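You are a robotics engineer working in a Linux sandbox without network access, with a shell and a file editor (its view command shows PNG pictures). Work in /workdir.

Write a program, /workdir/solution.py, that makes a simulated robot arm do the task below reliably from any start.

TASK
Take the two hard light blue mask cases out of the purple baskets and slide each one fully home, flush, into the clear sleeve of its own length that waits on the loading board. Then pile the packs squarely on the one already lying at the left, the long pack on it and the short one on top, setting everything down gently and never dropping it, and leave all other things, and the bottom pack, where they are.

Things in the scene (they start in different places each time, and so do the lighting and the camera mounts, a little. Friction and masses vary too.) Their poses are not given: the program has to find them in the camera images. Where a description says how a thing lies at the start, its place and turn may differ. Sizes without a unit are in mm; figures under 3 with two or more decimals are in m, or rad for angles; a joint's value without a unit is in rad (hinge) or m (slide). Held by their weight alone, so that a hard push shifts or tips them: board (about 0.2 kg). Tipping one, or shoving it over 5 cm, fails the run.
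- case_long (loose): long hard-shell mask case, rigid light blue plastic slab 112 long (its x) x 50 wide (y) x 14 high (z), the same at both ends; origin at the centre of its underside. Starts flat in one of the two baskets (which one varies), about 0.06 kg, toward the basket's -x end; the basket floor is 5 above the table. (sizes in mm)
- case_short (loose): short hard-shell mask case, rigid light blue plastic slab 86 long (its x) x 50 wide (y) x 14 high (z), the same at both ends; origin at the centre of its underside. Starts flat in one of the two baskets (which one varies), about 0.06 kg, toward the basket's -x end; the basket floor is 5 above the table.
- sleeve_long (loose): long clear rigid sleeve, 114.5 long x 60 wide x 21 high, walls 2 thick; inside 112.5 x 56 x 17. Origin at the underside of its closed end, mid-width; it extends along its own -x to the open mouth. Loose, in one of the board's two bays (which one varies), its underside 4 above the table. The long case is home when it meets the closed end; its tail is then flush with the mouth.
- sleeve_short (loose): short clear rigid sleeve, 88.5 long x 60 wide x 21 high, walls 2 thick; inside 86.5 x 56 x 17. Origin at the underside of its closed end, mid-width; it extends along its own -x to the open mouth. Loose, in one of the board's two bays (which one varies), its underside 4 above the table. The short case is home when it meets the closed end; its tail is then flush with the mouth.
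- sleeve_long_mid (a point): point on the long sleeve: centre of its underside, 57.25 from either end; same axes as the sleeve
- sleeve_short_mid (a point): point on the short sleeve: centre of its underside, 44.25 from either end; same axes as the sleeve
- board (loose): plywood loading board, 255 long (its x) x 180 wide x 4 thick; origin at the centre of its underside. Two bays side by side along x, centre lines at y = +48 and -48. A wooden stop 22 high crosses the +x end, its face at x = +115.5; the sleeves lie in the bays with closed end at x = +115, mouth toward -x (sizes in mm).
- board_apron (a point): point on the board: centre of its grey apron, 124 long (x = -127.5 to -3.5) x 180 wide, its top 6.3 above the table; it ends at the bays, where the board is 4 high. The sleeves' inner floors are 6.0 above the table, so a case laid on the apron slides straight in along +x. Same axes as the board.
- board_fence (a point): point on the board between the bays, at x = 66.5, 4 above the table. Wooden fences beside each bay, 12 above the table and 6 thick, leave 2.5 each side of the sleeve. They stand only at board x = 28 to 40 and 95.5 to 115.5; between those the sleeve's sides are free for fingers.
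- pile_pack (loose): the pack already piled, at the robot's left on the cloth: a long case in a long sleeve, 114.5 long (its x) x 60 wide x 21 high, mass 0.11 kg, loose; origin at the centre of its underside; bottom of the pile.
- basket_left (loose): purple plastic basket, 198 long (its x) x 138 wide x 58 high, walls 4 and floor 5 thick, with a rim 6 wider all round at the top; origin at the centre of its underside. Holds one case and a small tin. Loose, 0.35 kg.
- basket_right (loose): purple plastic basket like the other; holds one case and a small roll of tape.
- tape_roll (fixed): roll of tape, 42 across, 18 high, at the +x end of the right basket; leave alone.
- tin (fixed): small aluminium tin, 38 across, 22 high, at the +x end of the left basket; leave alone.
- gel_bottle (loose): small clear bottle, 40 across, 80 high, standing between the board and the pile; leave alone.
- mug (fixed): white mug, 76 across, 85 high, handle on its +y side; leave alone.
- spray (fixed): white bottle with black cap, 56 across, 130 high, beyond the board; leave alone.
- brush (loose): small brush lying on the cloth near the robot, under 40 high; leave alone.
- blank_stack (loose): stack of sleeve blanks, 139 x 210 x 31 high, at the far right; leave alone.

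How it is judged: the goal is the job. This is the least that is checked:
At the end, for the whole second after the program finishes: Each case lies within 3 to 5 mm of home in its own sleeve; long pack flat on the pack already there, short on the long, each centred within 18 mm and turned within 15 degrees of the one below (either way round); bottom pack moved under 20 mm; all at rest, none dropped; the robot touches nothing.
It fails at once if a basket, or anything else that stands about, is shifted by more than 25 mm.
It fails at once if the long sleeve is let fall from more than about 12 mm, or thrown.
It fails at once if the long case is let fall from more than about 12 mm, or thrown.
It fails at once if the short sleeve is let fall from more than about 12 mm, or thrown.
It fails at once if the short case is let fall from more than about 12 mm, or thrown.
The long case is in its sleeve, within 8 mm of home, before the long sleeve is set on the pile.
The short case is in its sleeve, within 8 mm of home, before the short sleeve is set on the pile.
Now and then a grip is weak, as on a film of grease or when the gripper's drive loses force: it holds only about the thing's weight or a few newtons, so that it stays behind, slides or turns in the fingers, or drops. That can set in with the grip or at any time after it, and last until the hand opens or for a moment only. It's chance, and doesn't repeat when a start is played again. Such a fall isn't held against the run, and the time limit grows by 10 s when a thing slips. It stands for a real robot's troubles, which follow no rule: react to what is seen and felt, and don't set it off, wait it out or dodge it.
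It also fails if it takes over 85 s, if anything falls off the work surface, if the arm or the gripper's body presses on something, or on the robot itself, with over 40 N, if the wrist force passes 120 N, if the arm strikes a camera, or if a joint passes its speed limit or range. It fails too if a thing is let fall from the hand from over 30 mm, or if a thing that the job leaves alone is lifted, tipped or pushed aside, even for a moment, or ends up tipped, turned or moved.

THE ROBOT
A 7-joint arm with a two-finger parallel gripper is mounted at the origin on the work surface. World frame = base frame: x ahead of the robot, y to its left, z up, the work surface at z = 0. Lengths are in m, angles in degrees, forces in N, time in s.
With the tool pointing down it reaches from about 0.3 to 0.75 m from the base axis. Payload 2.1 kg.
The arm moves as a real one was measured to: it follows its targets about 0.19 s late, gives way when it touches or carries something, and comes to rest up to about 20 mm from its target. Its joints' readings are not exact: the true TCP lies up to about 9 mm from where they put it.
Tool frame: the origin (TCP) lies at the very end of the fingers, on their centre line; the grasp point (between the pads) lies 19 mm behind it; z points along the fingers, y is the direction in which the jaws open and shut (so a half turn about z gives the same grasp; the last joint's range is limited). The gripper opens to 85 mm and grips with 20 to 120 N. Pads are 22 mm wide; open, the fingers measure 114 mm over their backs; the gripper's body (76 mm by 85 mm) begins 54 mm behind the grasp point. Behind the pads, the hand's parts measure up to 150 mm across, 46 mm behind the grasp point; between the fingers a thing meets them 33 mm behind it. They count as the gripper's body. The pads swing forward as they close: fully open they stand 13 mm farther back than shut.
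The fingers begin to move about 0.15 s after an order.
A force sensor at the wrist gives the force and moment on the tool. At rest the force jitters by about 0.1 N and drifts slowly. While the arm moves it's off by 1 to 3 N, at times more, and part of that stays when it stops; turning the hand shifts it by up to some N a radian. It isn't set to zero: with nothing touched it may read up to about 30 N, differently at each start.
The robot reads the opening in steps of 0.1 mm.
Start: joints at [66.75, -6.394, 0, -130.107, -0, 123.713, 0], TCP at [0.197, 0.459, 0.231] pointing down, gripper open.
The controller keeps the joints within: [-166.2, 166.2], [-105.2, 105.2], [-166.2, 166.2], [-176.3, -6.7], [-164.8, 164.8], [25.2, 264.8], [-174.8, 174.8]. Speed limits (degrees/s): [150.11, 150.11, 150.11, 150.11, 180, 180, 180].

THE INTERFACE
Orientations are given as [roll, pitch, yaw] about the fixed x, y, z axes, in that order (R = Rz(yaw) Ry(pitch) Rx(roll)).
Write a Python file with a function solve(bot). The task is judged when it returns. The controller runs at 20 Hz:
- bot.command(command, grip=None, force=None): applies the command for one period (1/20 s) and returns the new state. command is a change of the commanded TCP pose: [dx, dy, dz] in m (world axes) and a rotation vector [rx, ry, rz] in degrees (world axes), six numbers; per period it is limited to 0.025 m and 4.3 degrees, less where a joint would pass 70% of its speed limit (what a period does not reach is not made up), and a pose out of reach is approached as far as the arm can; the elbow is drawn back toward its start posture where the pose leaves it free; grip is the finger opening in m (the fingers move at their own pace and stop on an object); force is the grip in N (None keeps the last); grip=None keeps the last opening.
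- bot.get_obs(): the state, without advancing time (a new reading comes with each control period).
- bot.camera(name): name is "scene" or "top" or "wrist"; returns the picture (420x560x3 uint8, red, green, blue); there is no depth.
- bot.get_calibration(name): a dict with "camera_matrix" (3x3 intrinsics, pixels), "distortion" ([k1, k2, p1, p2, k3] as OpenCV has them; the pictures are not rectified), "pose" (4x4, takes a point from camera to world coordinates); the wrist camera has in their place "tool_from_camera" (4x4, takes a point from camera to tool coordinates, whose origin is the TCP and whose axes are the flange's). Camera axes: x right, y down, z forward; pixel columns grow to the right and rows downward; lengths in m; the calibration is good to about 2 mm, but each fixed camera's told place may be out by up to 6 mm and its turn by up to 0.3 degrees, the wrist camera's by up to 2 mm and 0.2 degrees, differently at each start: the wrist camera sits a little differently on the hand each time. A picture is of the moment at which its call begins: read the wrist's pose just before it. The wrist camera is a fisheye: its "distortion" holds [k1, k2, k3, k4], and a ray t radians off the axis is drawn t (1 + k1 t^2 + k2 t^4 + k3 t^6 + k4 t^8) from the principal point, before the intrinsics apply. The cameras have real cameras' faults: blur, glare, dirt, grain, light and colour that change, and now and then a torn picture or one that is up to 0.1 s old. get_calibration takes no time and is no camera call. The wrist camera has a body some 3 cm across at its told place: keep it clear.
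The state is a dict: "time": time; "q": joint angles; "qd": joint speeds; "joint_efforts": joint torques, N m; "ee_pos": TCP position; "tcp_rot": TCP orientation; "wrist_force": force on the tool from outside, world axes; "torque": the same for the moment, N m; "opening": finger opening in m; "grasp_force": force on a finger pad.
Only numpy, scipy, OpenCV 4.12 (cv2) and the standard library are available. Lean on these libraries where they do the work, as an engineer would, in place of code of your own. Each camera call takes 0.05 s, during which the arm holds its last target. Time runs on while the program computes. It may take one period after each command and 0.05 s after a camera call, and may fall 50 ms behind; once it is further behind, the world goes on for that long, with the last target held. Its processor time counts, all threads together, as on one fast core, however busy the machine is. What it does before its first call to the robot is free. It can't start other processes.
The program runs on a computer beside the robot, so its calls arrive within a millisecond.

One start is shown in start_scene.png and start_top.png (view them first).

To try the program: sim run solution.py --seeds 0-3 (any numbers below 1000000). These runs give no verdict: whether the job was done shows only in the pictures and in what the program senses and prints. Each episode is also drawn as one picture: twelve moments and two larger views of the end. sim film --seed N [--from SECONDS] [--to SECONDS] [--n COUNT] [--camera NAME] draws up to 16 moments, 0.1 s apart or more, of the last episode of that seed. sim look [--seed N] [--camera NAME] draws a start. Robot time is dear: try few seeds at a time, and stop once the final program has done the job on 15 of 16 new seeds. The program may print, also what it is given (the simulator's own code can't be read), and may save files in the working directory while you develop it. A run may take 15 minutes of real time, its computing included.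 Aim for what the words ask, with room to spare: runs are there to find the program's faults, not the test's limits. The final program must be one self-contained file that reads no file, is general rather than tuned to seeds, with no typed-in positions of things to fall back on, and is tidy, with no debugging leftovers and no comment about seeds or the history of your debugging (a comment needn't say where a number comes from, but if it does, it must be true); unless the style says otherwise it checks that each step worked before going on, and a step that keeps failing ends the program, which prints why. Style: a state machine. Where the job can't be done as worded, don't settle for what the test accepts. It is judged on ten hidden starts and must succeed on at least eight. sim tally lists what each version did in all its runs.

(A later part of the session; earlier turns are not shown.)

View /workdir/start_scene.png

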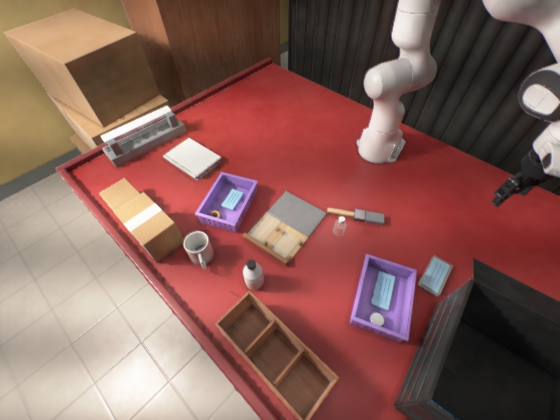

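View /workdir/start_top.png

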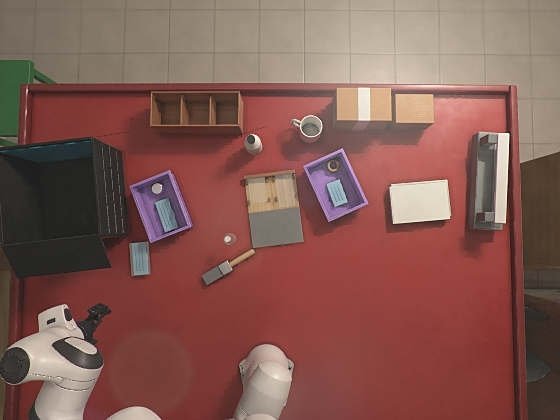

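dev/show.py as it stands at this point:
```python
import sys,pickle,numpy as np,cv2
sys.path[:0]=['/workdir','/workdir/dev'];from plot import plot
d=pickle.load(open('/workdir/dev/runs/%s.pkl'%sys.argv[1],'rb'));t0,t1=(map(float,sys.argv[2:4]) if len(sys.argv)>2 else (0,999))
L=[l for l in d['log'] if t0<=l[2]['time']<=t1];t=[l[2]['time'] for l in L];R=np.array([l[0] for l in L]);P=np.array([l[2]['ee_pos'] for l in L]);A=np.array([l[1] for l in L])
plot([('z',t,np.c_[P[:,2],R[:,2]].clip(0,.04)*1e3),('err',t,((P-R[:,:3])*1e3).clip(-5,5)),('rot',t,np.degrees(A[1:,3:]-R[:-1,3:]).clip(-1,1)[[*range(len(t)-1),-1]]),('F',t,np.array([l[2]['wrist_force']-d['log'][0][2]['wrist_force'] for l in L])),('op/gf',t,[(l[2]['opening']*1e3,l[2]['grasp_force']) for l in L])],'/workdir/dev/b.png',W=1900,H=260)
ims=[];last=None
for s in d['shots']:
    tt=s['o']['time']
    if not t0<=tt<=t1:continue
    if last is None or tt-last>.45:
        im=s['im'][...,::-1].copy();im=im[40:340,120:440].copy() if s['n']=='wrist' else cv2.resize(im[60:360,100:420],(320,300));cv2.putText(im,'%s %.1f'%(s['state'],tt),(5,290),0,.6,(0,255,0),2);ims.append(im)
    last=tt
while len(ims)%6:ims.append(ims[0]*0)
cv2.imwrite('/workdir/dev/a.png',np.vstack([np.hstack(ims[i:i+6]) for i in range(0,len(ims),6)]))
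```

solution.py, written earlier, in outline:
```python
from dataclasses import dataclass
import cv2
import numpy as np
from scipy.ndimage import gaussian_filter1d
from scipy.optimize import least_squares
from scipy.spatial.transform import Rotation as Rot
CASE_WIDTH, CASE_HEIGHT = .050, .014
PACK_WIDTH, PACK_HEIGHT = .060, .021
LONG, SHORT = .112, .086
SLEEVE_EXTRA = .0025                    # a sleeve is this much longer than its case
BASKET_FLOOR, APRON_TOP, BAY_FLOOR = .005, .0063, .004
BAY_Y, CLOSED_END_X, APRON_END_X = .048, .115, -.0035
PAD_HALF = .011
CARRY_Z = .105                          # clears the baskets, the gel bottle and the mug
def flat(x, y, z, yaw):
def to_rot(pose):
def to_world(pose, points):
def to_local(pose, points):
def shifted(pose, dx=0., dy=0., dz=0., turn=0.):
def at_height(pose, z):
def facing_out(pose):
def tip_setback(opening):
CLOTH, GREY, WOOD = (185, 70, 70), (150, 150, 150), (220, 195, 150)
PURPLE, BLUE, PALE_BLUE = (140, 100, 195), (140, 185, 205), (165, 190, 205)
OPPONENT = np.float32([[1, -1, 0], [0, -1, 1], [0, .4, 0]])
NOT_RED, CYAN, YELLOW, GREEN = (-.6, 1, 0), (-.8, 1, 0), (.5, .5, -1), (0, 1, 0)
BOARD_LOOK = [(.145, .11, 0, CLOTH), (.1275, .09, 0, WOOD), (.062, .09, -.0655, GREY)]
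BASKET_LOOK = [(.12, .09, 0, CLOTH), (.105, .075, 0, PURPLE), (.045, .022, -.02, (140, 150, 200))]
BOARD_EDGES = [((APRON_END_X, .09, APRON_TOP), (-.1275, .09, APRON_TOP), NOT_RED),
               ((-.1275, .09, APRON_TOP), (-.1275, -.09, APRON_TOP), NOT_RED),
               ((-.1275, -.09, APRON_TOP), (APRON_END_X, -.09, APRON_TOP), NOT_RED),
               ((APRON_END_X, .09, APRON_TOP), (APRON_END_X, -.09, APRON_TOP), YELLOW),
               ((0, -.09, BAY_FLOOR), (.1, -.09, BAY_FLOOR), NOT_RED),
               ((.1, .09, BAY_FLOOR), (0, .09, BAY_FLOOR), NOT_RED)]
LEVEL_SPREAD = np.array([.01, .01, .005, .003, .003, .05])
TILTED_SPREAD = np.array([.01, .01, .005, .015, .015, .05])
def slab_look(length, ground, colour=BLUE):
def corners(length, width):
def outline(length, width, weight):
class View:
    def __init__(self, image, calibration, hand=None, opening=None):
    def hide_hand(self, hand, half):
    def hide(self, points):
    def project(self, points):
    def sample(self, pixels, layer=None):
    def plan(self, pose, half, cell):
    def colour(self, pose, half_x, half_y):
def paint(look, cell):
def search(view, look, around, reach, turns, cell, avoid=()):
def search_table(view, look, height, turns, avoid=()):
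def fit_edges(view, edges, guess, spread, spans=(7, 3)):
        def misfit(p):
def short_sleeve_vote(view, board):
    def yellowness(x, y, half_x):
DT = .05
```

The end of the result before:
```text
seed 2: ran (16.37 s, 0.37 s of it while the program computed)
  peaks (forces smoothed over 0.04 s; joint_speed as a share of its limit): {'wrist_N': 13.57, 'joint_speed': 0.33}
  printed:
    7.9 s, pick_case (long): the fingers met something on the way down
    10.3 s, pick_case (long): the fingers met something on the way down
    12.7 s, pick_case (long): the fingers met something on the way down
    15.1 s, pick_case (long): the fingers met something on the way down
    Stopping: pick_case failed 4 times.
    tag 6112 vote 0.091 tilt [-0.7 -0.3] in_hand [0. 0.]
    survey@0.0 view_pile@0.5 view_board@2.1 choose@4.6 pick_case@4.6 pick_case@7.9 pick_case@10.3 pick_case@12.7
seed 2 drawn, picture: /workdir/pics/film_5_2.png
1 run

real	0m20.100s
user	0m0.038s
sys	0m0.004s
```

```bash
cd /workdir; python3 dev/show.py 6112; sim film --seed 2 --from 7 --to 7.8 --n 4 --camera wrist
```

View /workdir/dev/b.png

View /workdir/dev/a.png

```text
picture: /workdir/pics/part_0_2.png
```

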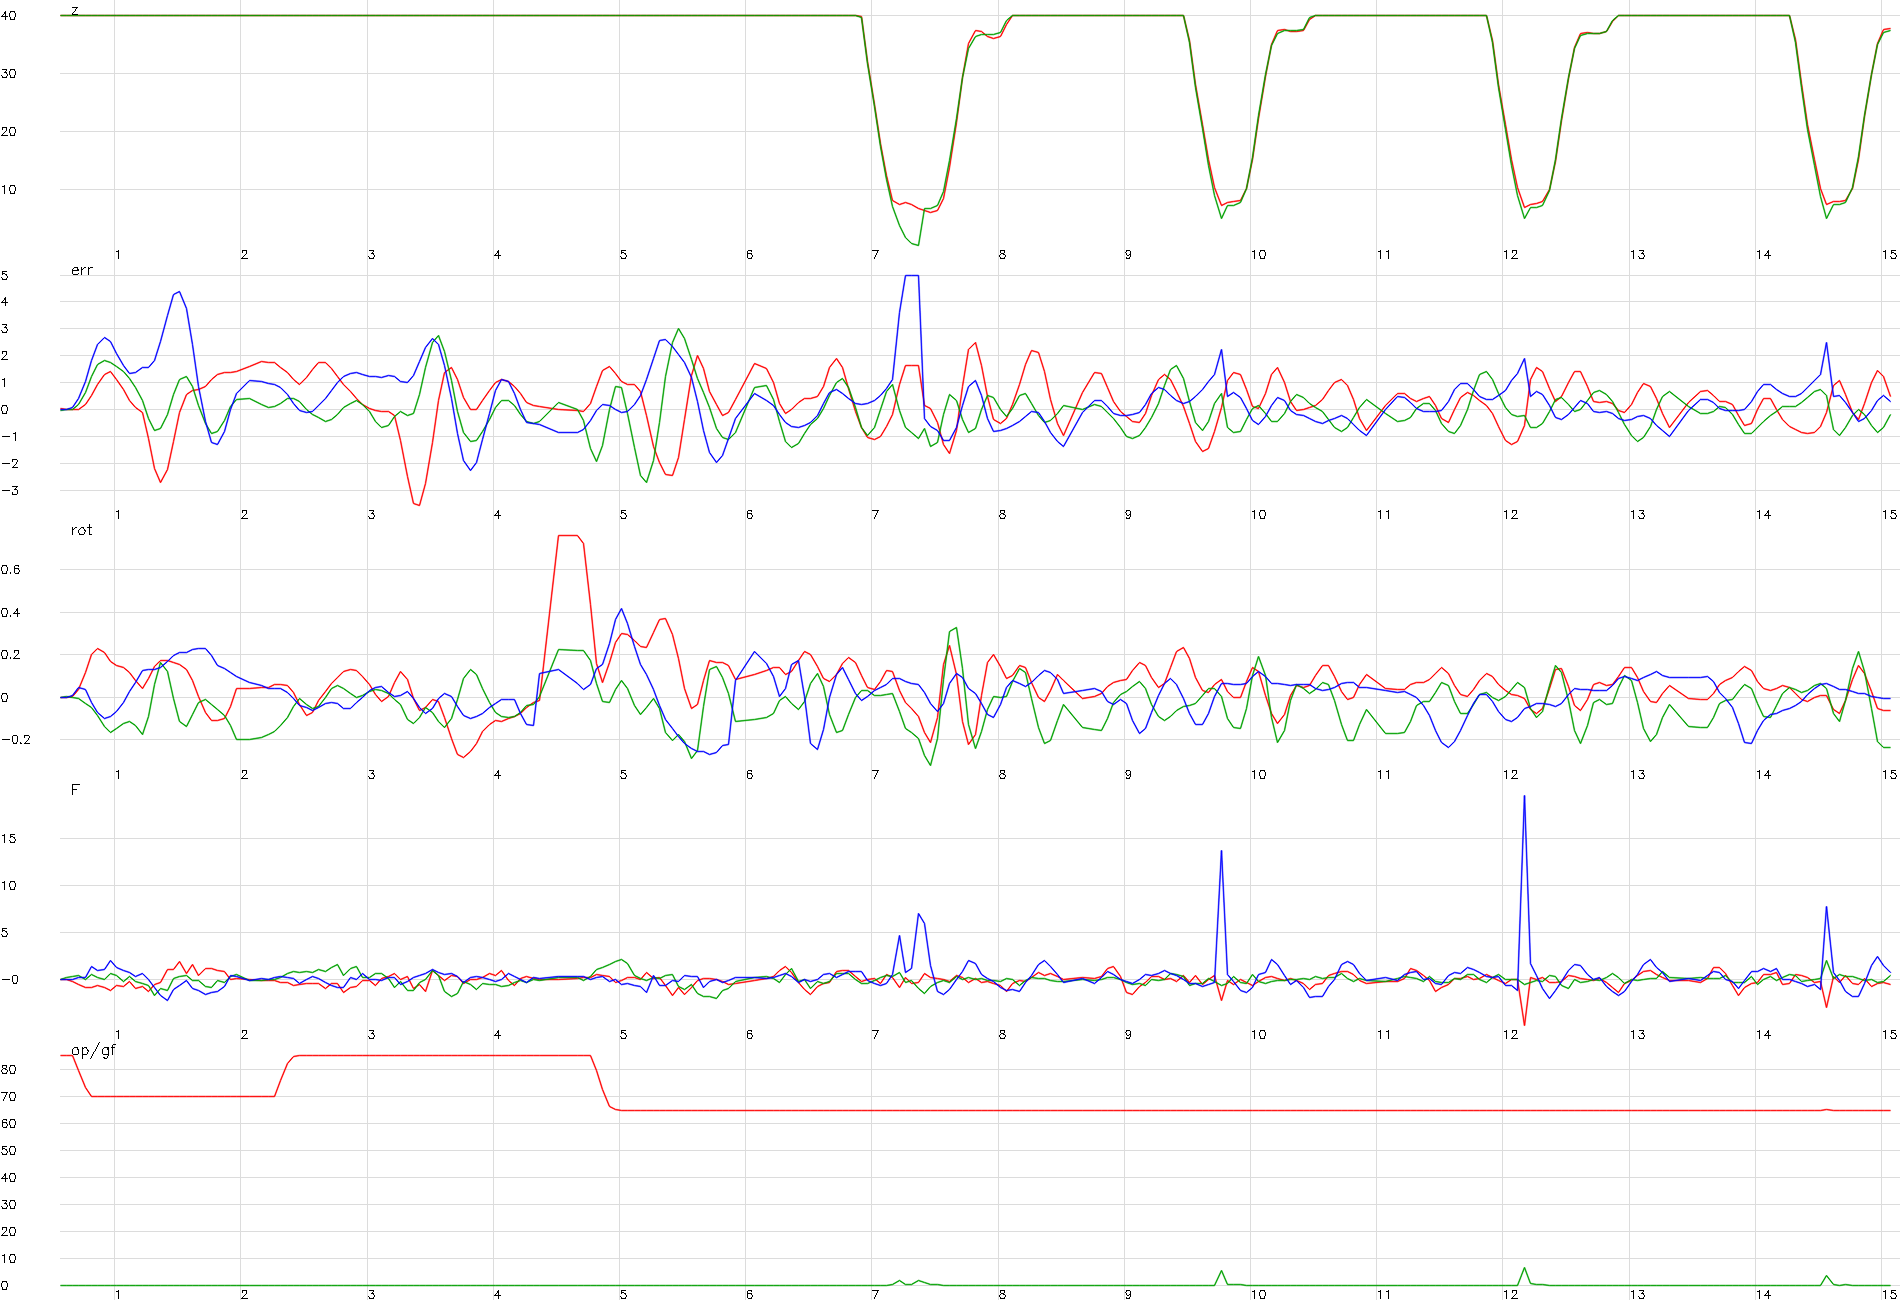

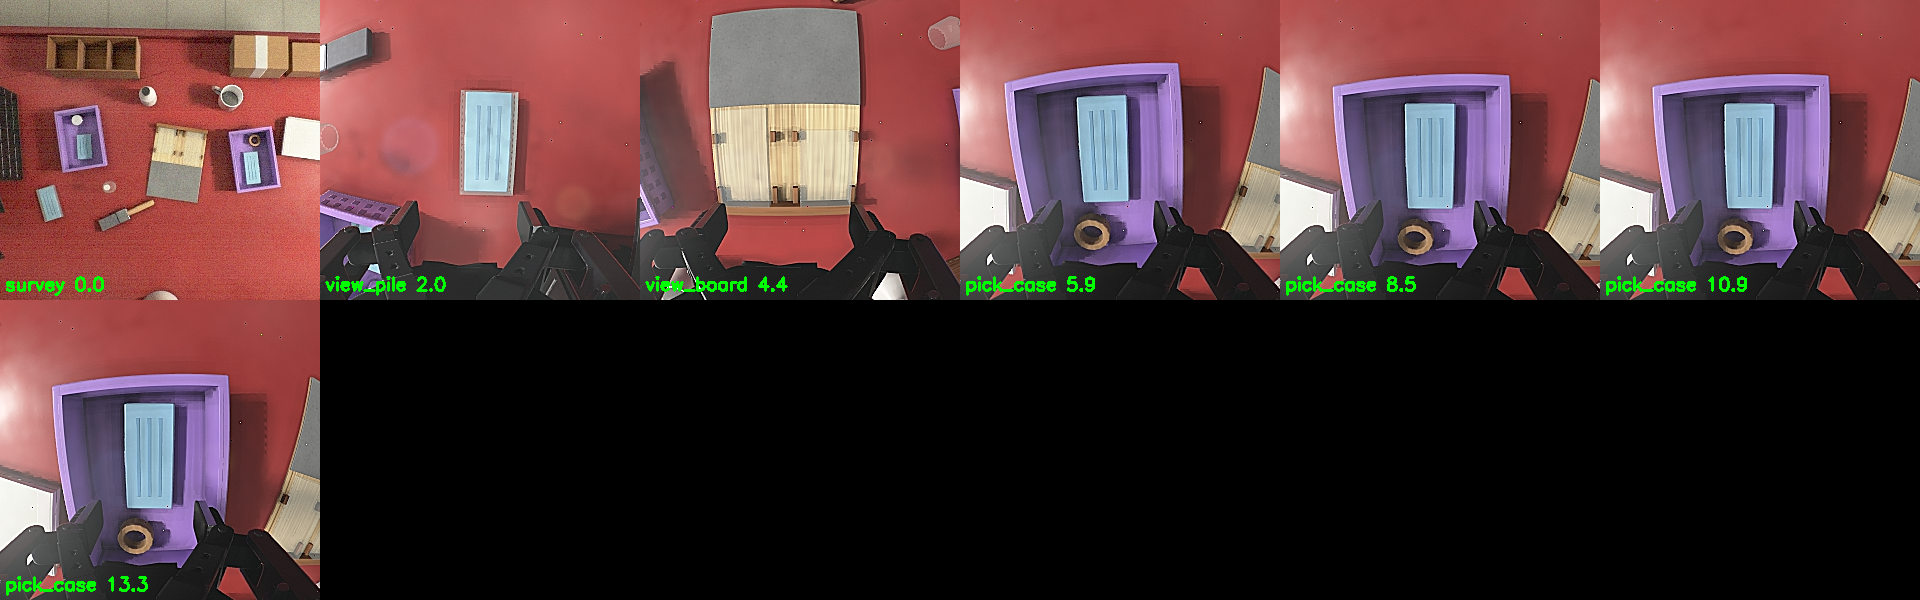

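```bash
cd /workdir; python3 -c "
import pickle,glob,numpy as np
from solution import *
np.set_printoptions(precision=2,suppress=True,linewidth=200)
d=pickle.load(open('dev/runs/6112.pkl','rb'));o0=d['log'][30][2]
for l in d['log']:
  o=l[2];f=o['wrist_force']-o0['wrist_force']
  if f[2]>3.5:print(o['time'],o['ee_pos']*1e3,f,o['torque']-o0['torque'],np.degrees(l[1][5]))
for s in d['shots'][3:]:print(s['state'],s['item']['pose']*1e3,s['board']*1e3,s['pile']*1e3)
d=pickle.load(open(glob.glob('dev/id_*.pkl')[0],'rb'));out=[]
for n,t,o,im in d['shots']:
  if n=='wrist' and t in('g0.085','g0.050','g0.020'):
    v=View(im,d['cal']['wrist'],flat(0,0,0,0),o['opening']);m=cv2.resize((255*(im[220:340,150:400,::-1]/255)**.5).astype(np.uint8),None,fx=5,fy=5,interpolation=cv2.INTER_CUBIC);h=o['opening']/2;z=tip_setback(2*h)
    for sd in(1,-1):
      p=v.project(np.array([[-.011,sd*h,z],[.011,sd*h,z],[.011,sd*h,z+.0375],[-.011,sd*h,z+.0375]]));cv2.polylines(m,[((p-[150,220]+.5)*5).astype(np.int32)],True,(0,255,0))
    out.append(m)
cv2.imwrite('dev/a.png',np.vstack(out))
"
```

View /workdir/dev/a.png

View /workdir/pics/part_0_2.png

```text
7.2167 [ 501.15 -316.12    7.35] [-0.82  0.86  4.62] [0.47 0.24 0.08] 6.744883526992907
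7.3667 [ 501.85 -317.15    6.71] [-0.22 -0.88  6.91] [0.14 0.06 0.04] 6.722559588537847
7.4167 [ 502.   -317.83    6.37] [ 0.67 -1.41  5.85] [ 0.04 -0.06  0.02] 6.716028919617052
9.7667 [ 500.65 -315.19    7.26] [-2.2  -0.61 13.64] [0.8  0.67 0.21] 6.5484916553171875
12.1667 [ 500.61 -316.25    6.85] [-4.79 -0.51 19.59] [1.09 1.33 0.36] 6.18456018295945
14.5667 [ 501.76 -315.83    7.38] [-2.9   2.07  7.74] [0.98 0.72 0.15] 6.09820973055235
view_pile [ 505.6  -308.18   19.      0.      0.     87.27] [ 519.66  -47.25    0.11    0.09   -0.14 -132.32] [373.92 388.03  21.     0.     0.   349.07]
view_pile [ 505.6  -308.18   19.      0.      0.     87.27] [ 519.66  -47.25    0.11    0.09   -0.14 -132.32] [373.92 388.03  21.     0.     0.   349.07]
view_board [ 505.6  -308.18   19.      0.      0.     87.27] [ 519.66  -47.25    0.11    0.09   -0.14 -132.32] [373.26 390.28   0.25   0.     0.   323.58]
view_board [ 505.6  -308.18   19.      0.      0.     87.27] [ 519.66  -47.25    0.11    0.09   -0.14 -132.32] [373.26 390.28   0.25   0.     0.   323.58]
view_board [ 505.6  -308.18   19.      0.      0.     87.27] [ 519.66  -47.25    0.11    0.09   -0.14 -132.32] [373.26 390.28   0.25   0.     0.   323.58]
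view_board [ 505.6  -308.18   19.      0.      0.     87.27] [ 519.66  -47.25    0.11    0.09   -0.14 -132.32] [373.26 390.28   0.25   0.     0.   323.58]
pick_case [ 505.6  -308.18   19.      0.      0.     87.27] [ 516.49  -54.61    0.53    0.      0.   -124.48] [373.26 390.28   0.25   0.     0.   323.58]
pick_case [ 505.6  -308.18   19.      0.      0.     87.27] [ 516.49  -54.61    0.53    0.      0.   -124.48] [373.26 390.28   0.25   0.     0.   323.58]
pick_case [ 505.6  -308.18   19.      0.      0.     87.27] [ 516.49  -54.61    0.53    0.      0.   -124.48] [373.26 390.28   0.25   0.     0.   323.58]
pick_case [ 500.21 -316.09   14.03    0.      0.    116.19] [ 516.49  -54.61    0.53    0.      0.   -124.48] [373.26 390.28   0.25   0.     0.   323.58]
pick_case [ 500.21 -316.09   14.03    0.      0.    116.19] [ 516.49  -54.61    0.53    0.      0.   -124.48] [373.26 390.28   0.25   0.     0.   323.58]
pick_case [ 500.21 -316.09   14.03    0.      0.    116.19] [ 516.49  -54.61    0.53    0.      0.   -124.48] [373.26 390.28   0.25   0.     0.   323.58]
pick_case [ 500.59 -315.8    13.92    0.      0.    114.21] [ 516.49  -54.61    0.53    0.      0.   -124.48] [373.26 390.28   0.25   0.     0.   323.58]
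pick_case [ 500.59 -315.8    13.92    0.      0.    114.21] [ 516.49  -54.61    0.53    0.      0.   -124.48] [373.26 390.28   0.25   0.     0.   323.58]
pick_case [ 500.59 -315.8    13.92    0.      0.    114.21] [ 516.49  -54.61    0.53    0.      0.   -124.48] [373.26 390.28   0.25   0.     0.   323.58]
pick_case [ 501.2  -316.03   13.84    0.      0.    109.62] [ 516.49  -54.61    0.53    0.      0.   -124.48] [373.26 390.28   0.25   0.     0.   323.58]
pick_case [ 501.2  -316.03   13.84    0.      0.    109.62] [ 516.49  -54.61    0.53    0.      0.   -124.48] [373.26 390.28   0.25   0.     0.   323.58]
pick_case [ 501.2  -316.03   13.84    0.      0.    109.62] [ 516.49  -54.61    0.53    0.      0.   -124.48] [373.26 390.28   0.25   0.     0.   323.58]
```

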